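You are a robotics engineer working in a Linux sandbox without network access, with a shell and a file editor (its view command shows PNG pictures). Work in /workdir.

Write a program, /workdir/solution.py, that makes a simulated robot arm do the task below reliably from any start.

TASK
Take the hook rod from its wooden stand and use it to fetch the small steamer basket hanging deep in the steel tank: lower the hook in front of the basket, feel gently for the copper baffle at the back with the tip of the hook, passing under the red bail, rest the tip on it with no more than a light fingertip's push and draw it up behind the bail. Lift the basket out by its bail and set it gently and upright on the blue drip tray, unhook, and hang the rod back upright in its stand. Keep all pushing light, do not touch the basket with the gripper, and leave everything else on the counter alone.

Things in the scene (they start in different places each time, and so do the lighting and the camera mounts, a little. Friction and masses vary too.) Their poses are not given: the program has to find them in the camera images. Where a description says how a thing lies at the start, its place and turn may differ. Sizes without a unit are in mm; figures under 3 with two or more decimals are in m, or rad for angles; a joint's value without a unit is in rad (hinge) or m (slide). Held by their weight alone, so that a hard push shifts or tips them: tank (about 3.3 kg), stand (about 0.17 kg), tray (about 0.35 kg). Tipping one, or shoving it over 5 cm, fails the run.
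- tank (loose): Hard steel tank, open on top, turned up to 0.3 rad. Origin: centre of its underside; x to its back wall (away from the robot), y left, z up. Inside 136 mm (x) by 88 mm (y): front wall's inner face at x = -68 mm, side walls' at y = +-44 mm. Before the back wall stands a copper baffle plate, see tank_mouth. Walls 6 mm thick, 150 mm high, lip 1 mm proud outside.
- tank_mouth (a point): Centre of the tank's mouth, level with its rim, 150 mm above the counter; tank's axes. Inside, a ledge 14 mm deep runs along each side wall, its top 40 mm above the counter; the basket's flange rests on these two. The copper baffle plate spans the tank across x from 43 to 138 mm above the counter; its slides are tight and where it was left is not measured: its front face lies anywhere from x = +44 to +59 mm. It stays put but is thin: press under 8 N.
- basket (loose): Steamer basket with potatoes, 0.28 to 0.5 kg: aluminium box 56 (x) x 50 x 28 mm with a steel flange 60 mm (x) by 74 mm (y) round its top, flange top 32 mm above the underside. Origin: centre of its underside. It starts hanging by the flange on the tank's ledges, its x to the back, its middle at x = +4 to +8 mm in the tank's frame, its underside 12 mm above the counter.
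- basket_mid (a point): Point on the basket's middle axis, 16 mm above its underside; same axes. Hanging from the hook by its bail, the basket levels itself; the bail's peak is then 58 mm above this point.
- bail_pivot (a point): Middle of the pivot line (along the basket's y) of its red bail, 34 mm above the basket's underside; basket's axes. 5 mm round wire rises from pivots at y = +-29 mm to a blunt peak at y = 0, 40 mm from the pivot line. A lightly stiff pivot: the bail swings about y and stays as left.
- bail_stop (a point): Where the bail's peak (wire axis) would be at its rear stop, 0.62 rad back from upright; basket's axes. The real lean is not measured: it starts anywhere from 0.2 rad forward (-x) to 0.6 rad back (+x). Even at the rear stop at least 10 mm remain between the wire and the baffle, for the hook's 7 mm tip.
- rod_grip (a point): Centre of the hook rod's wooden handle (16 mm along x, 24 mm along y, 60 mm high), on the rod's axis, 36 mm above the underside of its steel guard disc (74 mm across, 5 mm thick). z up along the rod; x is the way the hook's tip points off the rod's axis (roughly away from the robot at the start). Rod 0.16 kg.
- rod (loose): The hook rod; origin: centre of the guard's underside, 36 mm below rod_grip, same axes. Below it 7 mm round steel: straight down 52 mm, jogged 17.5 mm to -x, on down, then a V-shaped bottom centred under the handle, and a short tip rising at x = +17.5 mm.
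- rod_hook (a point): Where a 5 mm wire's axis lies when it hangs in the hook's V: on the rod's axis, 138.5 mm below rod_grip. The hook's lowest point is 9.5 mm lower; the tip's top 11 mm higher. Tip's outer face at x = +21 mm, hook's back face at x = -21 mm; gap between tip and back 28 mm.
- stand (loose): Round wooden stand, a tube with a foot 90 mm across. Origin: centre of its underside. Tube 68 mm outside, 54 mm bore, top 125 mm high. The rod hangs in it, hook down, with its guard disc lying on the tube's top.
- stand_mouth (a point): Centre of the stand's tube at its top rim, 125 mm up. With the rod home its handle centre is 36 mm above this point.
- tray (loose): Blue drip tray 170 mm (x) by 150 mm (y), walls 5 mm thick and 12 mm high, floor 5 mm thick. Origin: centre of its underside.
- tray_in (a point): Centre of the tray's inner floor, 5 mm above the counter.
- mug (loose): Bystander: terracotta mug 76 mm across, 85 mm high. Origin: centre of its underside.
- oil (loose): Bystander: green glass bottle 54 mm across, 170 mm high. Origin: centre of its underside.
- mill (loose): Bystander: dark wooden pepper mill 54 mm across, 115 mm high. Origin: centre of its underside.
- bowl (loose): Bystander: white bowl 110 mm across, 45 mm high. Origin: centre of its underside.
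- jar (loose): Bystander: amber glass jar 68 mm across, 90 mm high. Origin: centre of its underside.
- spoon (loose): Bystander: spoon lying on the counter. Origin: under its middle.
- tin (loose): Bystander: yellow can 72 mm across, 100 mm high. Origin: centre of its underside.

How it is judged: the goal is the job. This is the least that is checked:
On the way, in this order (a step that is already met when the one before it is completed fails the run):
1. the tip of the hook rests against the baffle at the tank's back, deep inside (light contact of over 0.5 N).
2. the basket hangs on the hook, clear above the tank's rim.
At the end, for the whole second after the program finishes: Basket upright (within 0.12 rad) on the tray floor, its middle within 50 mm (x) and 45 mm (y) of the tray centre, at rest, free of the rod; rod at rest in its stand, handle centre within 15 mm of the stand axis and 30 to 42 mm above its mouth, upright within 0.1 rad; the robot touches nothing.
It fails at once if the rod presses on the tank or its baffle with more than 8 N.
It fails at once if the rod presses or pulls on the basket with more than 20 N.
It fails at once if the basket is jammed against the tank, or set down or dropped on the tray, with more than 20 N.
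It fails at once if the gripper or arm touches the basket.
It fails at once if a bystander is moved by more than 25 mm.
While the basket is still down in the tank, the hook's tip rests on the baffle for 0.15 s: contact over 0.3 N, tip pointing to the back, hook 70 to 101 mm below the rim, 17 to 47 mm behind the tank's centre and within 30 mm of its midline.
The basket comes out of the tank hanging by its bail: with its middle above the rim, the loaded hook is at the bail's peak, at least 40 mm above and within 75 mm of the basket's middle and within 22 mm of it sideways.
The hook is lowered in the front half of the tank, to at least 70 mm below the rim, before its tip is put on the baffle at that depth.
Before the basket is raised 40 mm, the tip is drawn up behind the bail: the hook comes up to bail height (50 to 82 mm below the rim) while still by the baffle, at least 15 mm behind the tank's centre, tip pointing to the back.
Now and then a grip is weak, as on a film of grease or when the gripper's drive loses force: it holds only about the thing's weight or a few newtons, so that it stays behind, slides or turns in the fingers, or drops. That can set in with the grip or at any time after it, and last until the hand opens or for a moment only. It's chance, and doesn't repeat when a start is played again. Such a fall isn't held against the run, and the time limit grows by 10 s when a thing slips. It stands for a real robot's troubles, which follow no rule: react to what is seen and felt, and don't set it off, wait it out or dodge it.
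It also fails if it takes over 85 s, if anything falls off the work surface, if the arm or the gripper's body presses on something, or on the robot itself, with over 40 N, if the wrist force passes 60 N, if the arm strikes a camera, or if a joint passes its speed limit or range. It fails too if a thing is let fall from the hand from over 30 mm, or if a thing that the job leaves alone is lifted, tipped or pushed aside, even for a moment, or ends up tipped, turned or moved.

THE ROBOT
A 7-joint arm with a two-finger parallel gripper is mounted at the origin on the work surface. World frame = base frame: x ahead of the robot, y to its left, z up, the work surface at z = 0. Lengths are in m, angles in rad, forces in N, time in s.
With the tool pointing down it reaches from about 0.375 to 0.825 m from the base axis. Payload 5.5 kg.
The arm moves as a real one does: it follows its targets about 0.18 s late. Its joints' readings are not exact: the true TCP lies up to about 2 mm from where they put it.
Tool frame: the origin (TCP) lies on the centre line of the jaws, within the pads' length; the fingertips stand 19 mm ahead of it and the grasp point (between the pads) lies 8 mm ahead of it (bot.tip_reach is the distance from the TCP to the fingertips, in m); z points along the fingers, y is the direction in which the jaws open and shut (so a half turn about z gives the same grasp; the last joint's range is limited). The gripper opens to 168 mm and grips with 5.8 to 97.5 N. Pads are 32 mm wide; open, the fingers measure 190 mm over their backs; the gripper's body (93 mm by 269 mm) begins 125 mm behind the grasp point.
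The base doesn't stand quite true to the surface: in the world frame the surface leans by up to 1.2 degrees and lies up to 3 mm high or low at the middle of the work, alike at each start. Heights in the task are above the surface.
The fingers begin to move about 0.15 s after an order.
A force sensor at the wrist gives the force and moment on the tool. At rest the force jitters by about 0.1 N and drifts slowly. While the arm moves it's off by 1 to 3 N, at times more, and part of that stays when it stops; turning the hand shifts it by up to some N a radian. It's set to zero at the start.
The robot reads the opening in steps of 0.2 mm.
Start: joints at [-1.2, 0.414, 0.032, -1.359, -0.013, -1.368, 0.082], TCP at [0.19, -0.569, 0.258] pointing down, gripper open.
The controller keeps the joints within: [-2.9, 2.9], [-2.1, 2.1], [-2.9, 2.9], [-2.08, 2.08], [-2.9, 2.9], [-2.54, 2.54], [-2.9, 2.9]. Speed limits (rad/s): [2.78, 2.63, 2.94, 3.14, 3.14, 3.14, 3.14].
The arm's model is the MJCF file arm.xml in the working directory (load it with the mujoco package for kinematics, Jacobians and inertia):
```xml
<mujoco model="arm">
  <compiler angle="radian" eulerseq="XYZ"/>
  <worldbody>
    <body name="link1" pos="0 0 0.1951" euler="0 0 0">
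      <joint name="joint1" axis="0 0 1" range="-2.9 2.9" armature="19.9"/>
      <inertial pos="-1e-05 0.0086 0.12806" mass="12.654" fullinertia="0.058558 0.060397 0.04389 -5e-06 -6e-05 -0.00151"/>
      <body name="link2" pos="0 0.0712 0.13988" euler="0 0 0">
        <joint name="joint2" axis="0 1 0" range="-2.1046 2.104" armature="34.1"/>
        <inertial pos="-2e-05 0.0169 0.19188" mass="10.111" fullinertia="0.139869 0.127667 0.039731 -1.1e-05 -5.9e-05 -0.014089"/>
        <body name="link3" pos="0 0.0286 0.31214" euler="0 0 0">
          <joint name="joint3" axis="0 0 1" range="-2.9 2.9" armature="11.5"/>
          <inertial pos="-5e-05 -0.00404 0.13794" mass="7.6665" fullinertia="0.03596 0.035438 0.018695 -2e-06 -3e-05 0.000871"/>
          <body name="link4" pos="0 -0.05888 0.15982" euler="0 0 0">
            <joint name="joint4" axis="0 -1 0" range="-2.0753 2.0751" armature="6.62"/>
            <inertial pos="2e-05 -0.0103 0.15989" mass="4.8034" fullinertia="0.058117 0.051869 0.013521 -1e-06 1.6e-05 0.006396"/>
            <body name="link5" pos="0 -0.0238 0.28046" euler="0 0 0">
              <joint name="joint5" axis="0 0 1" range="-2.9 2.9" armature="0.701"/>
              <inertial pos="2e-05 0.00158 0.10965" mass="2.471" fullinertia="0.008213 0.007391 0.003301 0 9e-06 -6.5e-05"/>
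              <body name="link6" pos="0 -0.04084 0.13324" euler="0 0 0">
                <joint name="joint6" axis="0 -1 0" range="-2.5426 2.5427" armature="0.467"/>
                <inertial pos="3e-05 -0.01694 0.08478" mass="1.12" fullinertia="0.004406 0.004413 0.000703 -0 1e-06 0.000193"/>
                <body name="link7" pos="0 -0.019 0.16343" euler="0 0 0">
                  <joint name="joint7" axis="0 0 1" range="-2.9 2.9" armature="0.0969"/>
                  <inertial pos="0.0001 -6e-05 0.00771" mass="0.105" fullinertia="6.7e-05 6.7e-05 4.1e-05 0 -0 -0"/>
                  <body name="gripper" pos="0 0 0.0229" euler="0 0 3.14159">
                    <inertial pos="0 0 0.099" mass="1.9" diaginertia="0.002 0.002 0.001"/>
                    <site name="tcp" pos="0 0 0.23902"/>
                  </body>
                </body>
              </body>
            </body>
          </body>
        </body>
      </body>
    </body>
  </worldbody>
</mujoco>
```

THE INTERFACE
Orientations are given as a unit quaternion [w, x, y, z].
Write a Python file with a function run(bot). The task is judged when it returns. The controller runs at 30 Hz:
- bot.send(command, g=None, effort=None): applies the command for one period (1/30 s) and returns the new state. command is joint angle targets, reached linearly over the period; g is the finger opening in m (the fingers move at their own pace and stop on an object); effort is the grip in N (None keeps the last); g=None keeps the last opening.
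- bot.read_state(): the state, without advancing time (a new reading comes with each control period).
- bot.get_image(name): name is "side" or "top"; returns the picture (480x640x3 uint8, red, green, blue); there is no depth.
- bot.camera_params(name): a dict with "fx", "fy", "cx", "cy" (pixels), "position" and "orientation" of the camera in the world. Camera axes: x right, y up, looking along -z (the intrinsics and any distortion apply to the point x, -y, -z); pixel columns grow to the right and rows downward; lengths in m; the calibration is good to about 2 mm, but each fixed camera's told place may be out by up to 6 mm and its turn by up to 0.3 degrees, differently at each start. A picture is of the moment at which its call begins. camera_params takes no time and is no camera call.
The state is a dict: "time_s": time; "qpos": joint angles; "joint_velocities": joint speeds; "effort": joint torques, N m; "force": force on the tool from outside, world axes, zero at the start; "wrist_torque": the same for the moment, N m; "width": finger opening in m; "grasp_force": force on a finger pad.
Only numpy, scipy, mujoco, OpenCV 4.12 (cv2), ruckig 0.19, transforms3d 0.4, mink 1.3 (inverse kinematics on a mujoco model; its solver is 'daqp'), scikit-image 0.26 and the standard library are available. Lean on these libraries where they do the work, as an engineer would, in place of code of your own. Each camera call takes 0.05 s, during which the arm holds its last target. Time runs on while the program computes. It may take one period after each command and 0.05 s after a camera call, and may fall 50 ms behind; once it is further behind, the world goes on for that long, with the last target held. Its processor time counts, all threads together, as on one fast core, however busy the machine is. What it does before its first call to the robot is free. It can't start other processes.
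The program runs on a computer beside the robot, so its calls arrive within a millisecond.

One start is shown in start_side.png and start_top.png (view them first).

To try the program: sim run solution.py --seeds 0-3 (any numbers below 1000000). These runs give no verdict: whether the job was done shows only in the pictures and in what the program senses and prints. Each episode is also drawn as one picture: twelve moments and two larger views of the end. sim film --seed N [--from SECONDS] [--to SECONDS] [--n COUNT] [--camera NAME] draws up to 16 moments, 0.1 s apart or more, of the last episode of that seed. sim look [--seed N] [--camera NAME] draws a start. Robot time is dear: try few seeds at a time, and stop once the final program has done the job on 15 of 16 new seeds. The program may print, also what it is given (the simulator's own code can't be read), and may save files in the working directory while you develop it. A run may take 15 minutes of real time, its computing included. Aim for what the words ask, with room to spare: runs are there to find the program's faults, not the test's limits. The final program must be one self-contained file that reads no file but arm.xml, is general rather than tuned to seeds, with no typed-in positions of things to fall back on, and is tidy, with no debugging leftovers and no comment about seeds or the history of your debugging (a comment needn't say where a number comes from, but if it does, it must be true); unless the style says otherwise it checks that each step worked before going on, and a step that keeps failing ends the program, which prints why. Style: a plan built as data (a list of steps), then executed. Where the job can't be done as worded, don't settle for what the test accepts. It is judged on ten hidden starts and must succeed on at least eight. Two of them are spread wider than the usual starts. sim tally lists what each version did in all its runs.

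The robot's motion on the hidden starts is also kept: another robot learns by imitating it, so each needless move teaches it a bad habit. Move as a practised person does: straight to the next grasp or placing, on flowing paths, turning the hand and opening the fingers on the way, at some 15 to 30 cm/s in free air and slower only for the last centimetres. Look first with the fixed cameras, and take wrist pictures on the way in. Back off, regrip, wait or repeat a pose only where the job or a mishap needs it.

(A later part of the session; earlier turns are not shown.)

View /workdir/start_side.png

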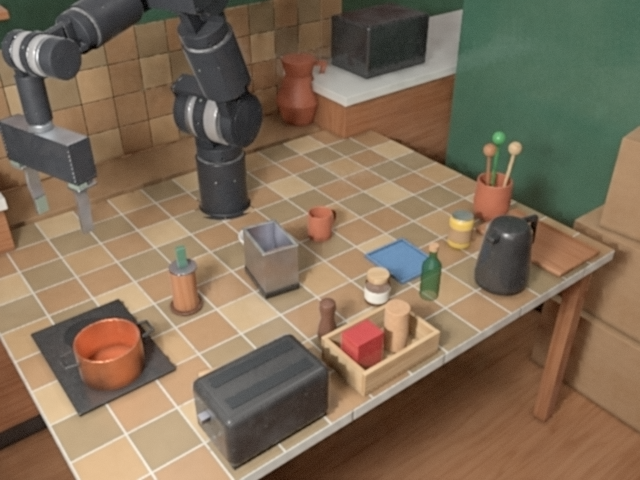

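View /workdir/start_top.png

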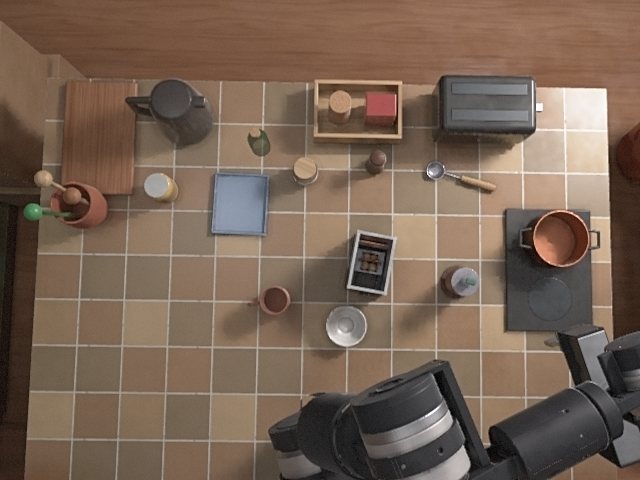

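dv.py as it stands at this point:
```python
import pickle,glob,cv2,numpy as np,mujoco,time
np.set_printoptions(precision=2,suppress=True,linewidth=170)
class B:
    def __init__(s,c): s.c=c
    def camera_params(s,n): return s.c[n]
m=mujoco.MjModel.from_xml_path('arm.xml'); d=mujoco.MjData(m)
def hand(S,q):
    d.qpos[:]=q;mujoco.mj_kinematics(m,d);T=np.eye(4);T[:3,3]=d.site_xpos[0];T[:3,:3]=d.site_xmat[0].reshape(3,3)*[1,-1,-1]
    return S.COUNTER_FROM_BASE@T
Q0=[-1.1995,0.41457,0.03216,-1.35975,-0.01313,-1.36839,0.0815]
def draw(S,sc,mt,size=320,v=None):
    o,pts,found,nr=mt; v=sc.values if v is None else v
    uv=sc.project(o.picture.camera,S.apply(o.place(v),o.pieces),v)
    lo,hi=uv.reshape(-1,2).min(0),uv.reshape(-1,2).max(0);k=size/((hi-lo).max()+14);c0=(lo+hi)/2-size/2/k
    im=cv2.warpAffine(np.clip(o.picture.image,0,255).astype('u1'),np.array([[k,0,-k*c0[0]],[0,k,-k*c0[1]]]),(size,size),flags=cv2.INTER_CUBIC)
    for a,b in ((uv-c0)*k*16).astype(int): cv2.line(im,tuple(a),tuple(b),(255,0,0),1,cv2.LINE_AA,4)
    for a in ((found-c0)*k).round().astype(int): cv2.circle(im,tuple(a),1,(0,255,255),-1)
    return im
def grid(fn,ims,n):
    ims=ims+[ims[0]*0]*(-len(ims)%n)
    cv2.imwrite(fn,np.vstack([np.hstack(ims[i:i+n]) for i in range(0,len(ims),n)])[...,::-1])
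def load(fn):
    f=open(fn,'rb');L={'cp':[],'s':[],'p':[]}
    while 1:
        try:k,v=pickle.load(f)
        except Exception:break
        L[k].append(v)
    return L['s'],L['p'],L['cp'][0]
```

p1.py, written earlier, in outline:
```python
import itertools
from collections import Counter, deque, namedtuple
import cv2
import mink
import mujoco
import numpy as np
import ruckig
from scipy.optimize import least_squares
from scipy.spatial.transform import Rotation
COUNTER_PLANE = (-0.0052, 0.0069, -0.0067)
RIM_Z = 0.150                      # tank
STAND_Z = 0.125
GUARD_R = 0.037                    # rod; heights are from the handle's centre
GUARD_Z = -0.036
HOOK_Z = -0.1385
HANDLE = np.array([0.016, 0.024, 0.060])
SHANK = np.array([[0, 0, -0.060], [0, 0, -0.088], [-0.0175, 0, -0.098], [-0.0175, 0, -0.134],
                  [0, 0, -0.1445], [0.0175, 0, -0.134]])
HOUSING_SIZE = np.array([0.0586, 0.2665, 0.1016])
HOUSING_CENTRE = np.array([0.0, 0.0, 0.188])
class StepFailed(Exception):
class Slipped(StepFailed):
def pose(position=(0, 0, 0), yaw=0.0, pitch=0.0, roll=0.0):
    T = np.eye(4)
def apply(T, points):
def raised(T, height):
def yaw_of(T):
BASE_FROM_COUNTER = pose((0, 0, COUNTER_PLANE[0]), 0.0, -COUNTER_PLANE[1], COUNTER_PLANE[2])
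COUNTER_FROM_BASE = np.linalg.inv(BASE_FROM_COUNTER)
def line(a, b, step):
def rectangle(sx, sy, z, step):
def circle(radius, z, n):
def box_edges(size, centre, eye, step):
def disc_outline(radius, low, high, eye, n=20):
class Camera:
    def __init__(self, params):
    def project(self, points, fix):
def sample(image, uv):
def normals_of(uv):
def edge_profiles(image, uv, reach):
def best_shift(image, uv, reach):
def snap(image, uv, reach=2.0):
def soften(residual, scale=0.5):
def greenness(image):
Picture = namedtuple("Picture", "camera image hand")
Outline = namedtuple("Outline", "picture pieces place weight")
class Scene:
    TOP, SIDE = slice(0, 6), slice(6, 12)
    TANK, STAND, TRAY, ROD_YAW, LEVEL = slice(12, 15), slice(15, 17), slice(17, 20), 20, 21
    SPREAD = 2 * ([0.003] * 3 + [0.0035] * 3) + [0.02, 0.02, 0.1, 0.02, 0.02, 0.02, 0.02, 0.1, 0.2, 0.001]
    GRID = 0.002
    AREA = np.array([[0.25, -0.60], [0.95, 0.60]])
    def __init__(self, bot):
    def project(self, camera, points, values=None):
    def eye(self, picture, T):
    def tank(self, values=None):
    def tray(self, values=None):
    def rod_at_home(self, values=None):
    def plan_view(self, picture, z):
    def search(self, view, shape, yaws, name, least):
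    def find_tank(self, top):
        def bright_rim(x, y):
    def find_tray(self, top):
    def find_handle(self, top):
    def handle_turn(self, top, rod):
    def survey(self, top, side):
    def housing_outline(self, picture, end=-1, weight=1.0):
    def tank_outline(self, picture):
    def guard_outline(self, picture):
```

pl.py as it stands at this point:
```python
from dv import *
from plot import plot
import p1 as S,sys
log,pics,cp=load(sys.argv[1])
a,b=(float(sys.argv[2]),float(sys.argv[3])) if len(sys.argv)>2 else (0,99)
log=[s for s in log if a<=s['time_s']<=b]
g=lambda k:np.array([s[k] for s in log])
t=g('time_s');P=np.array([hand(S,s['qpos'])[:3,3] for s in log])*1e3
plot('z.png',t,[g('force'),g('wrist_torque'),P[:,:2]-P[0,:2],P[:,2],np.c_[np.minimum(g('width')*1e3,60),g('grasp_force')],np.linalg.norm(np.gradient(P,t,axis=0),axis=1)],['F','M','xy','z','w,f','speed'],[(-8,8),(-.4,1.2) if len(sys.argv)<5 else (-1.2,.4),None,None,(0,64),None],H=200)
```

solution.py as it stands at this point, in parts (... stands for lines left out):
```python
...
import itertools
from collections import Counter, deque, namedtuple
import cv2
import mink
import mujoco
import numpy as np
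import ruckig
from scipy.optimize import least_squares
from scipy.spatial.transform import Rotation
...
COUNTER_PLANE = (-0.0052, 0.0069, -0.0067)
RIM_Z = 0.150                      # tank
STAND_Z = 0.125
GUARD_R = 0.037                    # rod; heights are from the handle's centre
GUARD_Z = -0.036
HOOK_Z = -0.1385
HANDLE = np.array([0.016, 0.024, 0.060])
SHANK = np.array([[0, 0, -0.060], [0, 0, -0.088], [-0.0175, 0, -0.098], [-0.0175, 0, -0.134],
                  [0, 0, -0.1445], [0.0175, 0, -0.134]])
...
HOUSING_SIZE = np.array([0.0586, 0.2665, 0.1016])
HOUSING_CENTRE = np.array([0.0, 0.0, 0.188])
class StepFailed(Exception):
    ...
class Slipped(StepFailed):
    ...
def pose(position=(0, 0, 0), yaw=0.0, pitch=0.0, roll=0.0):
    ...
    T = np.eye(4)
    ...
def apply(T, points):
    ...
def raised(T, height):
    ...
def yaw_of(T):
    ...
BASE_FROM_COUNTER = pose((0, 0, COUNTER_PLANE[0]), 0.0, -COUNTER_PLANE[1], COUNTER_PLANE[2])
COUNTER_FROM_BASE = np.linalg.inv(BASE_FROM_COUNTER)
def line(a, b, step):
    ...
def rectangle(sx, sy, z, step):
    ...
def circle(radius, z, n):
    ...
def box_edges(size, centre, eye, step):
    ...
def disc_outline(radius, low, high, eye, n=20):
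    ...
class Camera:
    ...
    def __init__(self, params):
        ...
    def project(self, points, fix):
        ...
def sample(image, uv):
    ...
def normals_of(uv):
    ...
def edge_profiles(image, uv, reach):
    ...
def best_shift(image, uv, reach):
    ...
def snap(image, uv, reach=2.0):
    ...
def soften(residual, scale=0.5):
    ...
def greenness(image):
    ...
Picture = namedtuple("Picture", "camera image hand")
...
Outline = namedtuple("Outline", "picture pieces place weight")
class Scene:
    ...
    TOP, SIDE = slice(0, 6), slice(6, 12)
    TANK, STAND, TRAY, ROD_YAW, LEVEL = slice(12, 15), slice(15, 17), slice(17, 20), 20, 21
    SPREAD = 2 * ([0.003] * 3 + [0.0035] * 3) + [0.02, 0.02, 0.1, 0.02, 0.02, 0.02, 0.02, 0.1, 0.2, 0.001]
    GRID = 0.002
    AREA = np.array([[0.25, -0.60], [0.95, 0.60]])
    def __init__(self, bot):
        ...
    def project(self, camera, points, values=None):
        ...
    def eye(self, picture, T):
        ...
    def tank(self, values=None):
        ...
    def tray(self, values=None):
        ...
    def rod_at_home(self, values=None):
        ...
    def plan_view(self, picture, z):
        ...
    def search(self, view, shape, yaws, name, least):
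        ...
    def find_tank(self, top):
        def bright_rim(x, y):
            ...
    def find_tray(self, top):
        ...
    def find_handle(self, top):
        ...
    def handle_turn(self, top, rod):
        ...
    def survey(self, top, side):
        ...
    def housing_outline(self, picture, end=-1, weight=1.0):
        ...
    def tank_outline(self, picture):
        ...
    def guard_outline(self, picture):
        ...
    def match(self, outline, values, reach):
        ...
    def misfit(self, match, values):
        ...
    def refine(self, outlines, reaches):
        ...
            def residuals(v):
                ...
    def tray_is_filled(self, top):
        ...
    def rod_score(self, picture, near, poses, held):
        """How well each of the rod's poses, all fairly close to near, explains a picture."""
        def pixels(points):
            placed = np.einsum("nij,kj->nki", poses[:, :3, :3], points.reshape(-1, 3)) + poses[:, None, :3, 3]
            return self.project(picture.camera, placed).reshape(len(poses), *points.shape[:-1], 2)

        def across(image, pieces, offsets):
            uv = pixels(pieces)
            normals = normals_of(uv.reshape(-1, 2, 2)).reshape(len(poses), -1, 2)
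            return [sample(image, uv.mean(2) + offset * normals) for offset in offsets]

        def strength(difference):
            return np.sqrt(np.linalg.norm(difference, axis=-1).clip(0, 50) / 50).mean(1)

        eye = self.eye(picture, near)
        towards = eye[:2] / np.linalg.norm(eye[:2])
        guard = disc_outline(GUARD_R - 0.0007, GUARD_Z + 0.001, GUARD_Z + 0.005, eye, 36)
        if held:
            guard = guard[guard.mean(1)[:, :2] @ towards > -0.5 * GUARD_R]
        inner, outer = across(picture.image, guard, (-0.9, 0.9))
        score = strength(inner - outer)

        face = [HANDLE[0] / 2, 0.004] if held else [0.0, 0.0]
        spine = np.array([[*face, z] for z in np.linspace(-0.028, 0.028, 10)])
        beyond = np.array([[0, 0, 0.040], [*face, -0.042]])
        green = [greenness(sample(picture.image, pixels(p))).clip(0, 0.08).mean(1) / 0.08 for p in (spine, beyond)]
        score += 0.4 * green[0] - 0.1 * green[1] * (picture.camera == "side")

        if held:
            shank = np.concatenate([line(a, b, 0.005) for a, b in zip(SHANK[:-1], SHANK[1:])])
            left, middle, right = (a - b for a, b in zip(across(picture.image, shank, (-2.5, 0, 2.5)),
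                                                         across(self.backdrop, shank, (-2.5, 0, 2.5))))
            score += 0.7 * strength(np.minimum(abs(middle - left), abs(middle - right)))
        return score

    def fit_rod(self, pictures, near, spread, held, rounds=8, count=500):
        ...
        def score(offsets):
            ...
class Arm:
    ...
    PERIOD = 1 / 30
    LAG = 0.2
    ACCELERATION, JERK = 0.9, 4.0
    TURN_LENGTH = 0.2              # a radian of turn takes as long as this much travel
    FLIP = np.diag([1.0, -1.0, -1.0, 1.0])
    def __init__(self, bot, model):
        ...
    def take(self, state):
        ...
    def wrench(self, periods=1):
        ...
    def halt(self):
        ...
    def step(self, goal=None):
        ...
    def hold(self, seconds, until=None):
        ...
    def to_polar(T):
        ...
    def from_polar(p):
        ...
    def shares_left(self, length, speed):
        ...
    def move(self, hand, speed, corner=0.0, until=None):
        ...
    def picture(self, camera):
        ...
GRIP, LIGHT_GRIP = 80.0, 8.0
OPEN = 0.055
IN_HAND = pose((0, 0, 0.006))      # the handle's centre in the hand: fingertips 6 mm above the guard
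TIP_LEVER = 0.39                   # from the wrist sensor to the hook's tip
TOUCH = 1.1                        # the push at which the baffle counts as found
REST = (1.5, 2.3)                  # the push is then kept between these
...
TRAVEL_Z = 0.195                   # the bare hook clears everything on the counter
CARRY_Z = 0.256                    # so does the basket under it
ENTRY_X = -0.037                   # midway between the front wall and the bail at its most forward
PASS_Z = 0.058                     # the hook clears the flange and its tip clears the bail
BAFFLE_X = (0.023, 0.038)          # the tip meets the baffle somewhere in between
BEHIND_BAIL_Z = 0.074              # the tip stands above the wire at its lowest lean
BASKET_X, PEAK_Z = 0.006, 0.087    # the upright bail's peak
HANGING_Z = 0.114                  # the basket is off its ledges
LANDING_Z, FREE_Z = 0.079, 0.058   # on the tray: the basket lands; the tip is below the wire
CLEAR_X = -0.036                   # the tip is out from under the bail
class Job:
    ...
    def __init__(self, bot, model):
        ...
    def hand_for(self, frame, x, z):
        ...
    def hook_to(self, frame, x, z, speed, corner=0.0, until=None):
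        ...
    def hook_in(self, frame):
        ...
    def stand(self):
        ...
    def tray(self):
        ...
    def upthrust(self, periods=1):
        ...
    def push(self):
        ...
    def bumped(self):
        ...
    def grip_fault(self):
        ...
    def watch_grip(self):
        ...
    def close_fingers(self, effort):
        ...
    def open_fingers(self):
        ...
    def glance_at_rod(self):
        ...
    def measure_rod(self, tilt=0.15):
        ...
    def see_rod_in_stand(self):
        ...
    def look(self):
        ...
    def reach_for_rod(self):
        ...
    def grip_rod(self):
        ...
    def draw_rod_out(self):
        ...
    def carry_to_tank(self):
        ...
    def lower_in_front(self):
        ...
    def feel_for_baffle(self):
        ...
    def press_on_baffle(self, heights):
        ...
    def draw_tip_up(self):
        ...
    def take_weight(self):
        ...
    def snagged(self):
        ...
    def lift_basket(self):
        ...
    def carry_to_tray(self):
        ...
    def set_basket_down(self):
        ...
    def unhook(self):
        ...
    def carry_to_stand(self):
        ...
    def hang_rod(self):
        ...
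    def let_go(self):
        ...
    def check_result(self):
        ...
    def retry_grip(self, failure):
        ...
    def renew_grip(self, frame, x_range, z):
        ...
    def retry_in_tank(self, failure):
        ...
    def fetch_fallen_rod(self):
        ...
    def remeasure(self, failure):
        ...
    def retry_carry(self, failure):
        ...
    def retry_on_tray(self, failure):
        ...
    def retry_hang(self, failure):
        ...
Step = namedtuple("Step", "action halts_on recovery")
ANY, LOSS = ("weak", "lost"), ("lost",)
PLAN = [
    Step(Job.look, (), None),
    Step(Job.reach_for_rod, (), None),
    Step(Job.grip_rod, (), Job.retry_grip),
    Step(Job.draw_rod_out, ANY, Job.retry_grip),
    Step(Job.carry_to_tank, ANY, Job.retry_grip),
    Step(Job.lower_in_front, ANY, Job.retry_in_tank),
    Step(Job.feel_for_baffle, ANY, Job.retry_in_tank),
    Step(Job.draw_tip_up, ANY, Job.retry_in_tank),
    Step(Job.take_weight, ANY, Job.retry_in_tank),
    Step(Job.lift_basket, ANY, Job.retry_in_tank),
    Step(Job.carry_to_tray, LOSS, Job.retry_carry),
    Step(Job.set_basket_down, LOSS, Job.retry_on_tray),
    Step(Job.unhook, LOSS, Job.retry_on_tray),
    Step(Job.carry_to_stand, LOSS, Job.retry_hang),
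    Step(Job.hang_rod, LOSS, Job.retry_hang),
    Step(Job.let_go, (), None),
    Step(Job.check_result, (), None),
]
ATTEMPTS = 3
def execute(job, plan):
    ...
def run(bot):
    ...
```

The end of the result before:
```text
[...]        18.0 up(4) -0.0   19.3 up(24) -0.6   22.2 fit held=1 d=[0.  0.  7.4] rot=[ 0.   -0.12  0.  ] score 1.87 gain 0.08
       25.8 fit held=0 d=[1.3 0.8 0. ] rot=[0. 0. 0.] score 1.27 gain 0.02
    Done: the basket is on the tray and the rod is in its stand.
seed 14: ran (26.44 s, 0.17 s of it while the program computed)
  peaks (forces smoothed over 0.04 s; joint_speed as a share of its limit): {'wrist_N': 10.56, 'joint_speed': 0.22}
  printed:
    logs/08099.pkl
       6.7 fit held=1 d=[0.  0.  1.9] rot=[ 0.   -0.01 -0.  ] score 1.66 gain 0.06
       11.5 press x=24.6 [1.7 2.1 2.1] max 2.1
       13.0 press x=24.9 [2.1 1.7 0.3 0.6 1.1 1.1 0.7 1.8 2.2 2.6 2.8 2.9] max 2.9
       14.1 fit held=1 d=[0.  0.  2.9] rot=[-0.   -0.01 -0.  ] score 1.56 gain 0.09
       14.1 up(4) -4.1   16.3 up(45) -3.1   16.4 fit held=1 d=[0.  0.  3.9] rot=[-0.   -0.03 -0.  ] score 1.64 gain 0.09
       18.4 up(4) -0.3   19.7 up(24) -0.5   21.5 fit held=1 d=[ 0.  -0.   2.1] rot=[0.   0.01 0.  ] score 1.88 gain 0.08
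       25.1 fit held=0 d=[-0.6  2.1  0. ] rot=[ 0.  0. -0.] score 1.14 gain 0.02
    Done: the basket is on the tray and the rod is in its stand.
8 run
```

```bash
cd /workdir; cat > gf.py <<'E'
from dv import *
import p1 as S,sys
for f in sys.argv[1:]:
    log,pics,cp=load(f);last=None;print(f)
    for s in log:
        k=(round(s['grasp_force']/1.5),round(s['width']*1e3/1.))
        if k!=last and (s['width']<.035): print('%.2f F%.1f w%.1f z%.0f fz%.1f'%(s['time_s'],s['grasp_force'],s['width']*1e3,hand(S,s['qpos'])[2,3]*1e3,s['force'][2]),end=' | ')
        last=k
    print()
E
python gf.py logs/13603.pkl logs/62665.pkl; python pl.py logs/13603.pkl 4 17
```

View /workdir/z.png

```text
logs/13603.pkl
5.30 F80.0 w23.5 z155 fz4.5 | 7.00 F44.9 w23.7 z329 fz-1.0 | 7.03 F15.7 w23.9 z329 fz-1.5 | 7.07 F11.0 w23.9 z329 fz-3.9 | 7.10 F79.2 w23.5 z329 fz-4.4 | 12.57 F0.0 w24.3 z162 fz0.5 | 12.60 F0.0 w28.3 z162 fz0.1 | 12.63 F0.0 w34.0 z162 fz-0.3 | 13.52 F80.0 w23.5 z155 fz7.4 | 36.02 F0.0 w24.3 z155 fz0.8 | 36.05 F0.0 w28.3 z155 fz0.5 | 36.08 F0.0 w34.0 z155 fz-0.1 | 
logs/62665.pkl
5.69 F80.0 w23.5 z156 fz3.7 | 5.83 F44.9 w23.7 z156 fz1.6 | 5.86 F17.9 w23.9 z155 fz1.3 | 5.89 F13.8 w23.9 z155 fz-0.0 | 5.99 F12.7 w23.9 z155 fz0.3 | 6.29 F0.0 w24.7 z155 fz-0.2 | 6.33 F0.0 w28.7 z155 fz-0.1 | 6.36 F0.0 w34.4 z155 fz-0.1 | 7.11 F80.0 w23.5 z154 fz-2.0 | 28.48 F0.0 w24.3 z154 fz0.6 | 28.51 F0.0 w28.3 z154 fz0.2 | 28.54 F0.0 w34.0 z154 fz-0.5 |
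```

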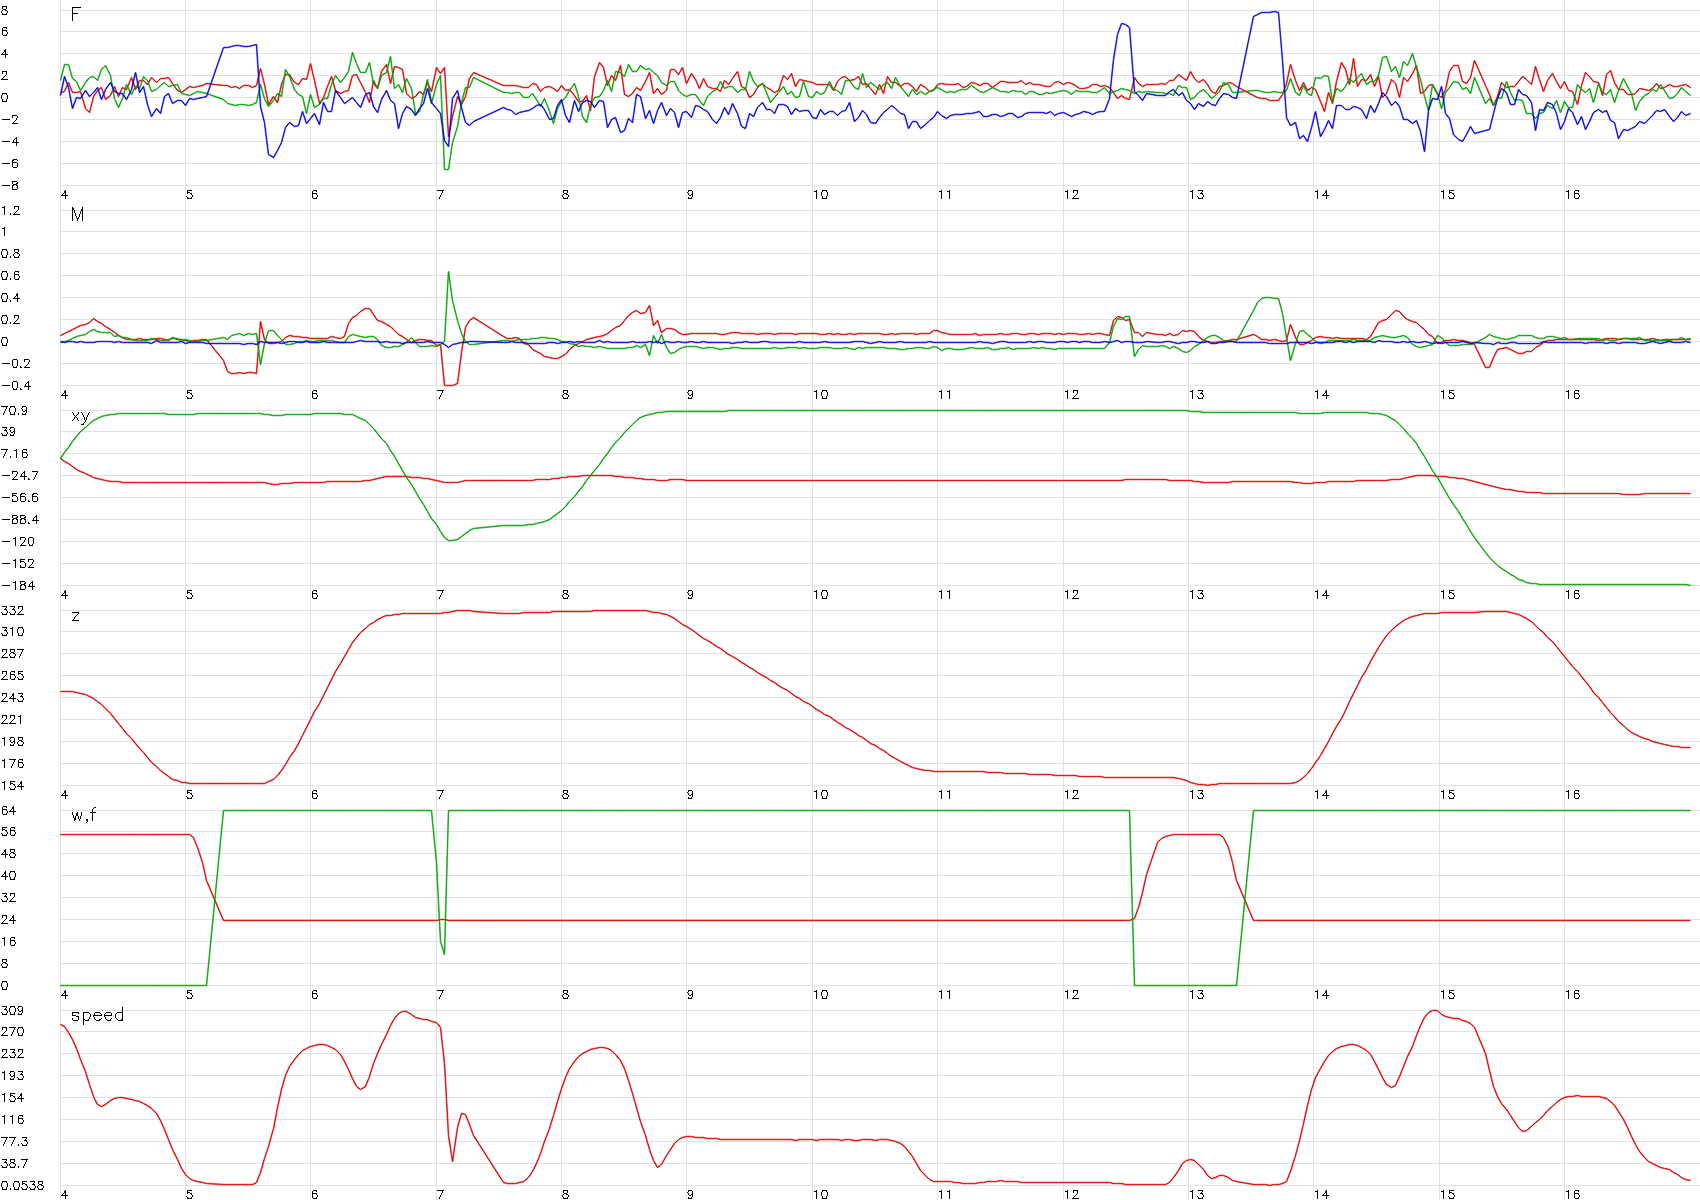

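```bash
cd /workdir; cat > t3.py <<'E'
from dv import *
import solution as S, sys
cases=[];stand=[]
for f in sorted(glob.glob('logs/*.pkl')):
  log,pics,cp=load(f)
  if len(pics)!=10: continue
  sc=S.Scene(B(cp));P=[S.Picture(n,im.astype('f4'),hand(S,st['qpos'])) for n,st,im in pics]
  sc.survey(*P[:2]);sc.refine([sc.housing_outline(p) for p in P[2:4]],(2,0))
  r=S.pose((np.linalg.inv(P[2].hand)@sc.rod_at_home())[:3,3]*[1,0,1])
  cases.append((sc,r,P))
pickle.dump(cases,open('cases.pkl','wb'))
E
python t3.py; cat > t4.py <<'E'
from dv import *
import solution as S,inspect,textwrap,sys
from multiprocessing import Pool
cases=pickle.load(open('cases.pkl','rb'))
src=textwrap.dedent(inspect.getsource(S.Scene.rod_score))
V={'base':[], 'low3':[('GUARD_Z + 0.001,','GUARD_Z + 0.003,')],'low2r':[('GUARD_Z + 0.001,','GUARD_Z + 0.002,'),('GUARD_R - 0.0007','GUARD_R - 0.0012')],
'nogreen':[('0.4 * green[0] - 0.1','0.15 * green[0] - 0.0')],'wide':[('(-0.9, 0.9)','(-1.3, 1.3)')],'sat':[('clip(0, 50) / 50','clip(0, 90) / 60')],'shank':[('0.7 * strength','1.2 * strength')]}
def go(k):
    s=src
    for a,b in V[k]: assert a in s; s=s.replace(a,b)
    g=dict(S.__dict__);exec(s,g);S.Scene.rod_score=g['rod_score'];R=[]
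    for sc,r,P in cases:
        for p in P[4:8]:
            T=p.hand@r;F,s_,g_=sc.fit_rod([p],T@S.pose((0,0,.008)),(0.002,0,.018,0,.12,0),True,rounds=4,count=300);E=np.linalg.inv(T)@F
            R.append([*(S.apply(E,[0,0,S.HOOK_Z])-[0,0,S.HOOK_Z])[[0,2]]*1e3,g_])
    R=np.array(R).reshape(-1,4,3)
    return k,'x mean',R[...,0].mean(0),'sd',R[...,0].std(0),'z mean',R[...,1].mean(0),'sd',R[...,1].std(0),'gain',np.percentile(R[...,2],[5,50])
for r in Pool(4).map(go,V): print(*r)
for sc,r,P in cases:
    f=lambda p:sc.fit_rod([p],sc.rod_at_home(),(0.005, 0.005, 0, 0, 0, 0), False, rounds=4, count=150)[1]
    print('start %.2f gripped %.2f end %.2f empty %.2f %.2f'%(f(P[1]),f(P[3]),f(P[8]),f(P[5]),f(P[6])))
E
python t4.py
```

```text
base x mean [-1.2   0.29 -0.04  3.1 ] sd [2.47 5.05 7.16 4.61] z mean [0.09 2.16 1.75 2.26] sd [1.9  2.4  0.86 2.55] gain [0.11 0.22]
low3 x mean [-1.72 -0.61 -0.09  1.78] sd [2.82 3.92 6.41 7.  ] z mean [-0.82  2.04  0.65  1.05] sd [1.66 3.46 1.31 2.35] gain [0.1  0.23]
low2r x mean [-1.46  0.01 -0.14  1.76] sd [2.91 4.94 6.62 5.6 ] z mean [-0.68  1.44  0.87  1.6 ] sd [1.63 2.55 0.98 2.81] gain [0.09 0.21]
nogreen x mean [-1.27  0.12  0.05  3.08] sd [2.43 5.2  7.12 6.06] z mean [0.18 2.15 1.82 2.23] sd [1.87 2.35 0.88 2.63] gain [0.1  0.21]
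wide x mean [-0.6   0.28  0.13  3.69] sd [2.85 5.07 7.1  5.43] z mean [0.47 2.72 1.76 2.2 ] sd [2.03 3.01 1.03 2.83] gain [0.08 0.19]
sat x mean [-0.9   0.09  0.05  0.53] sd [2.52 5.35 7.   2.77] z mean [0.13 2.12 1.6  1.06] sd [1.58 2.41 0.91 1.4 ] gain [0.12 0.26]
shank x mean [-1.11 -4.82  0.26  3.72] sd [ 2.45 16.3   6.91  5.4 ] z mean [0.22 5.58 1.77 2.2 ] sd [2.1  9.32 0.75 2.7 ] gain [0.12 0.28]
start 1.13 gripped 0.88 end 1.14 empty 0.74 0.72
start 1.18 gripped 0.79 end 1.21 empty 0.70 0.68
start 1.22 gripped 0.95 end 1.26 empty 0.79 0.78
start 1.12 gripped 1.20 end 1.27 empty 0.69 0.68
start 1.18 gripped 1.07 end 1.11 empty 0.61 0.61
start 1.04 gripped 1.00 end 1.04 empty 0.60 0.60
start 1.21 gripped 0.76 end 1.14 empty 0.59 0.57
start 1.24 gripped 1.19 end 1.17 empty 0.60 0.60
start 1.22 gripped 0.85 end 1.24 empty 0.80 0.77
start 1.08 gripped 1.03 end 1.12 empty 0.72 0.71
```

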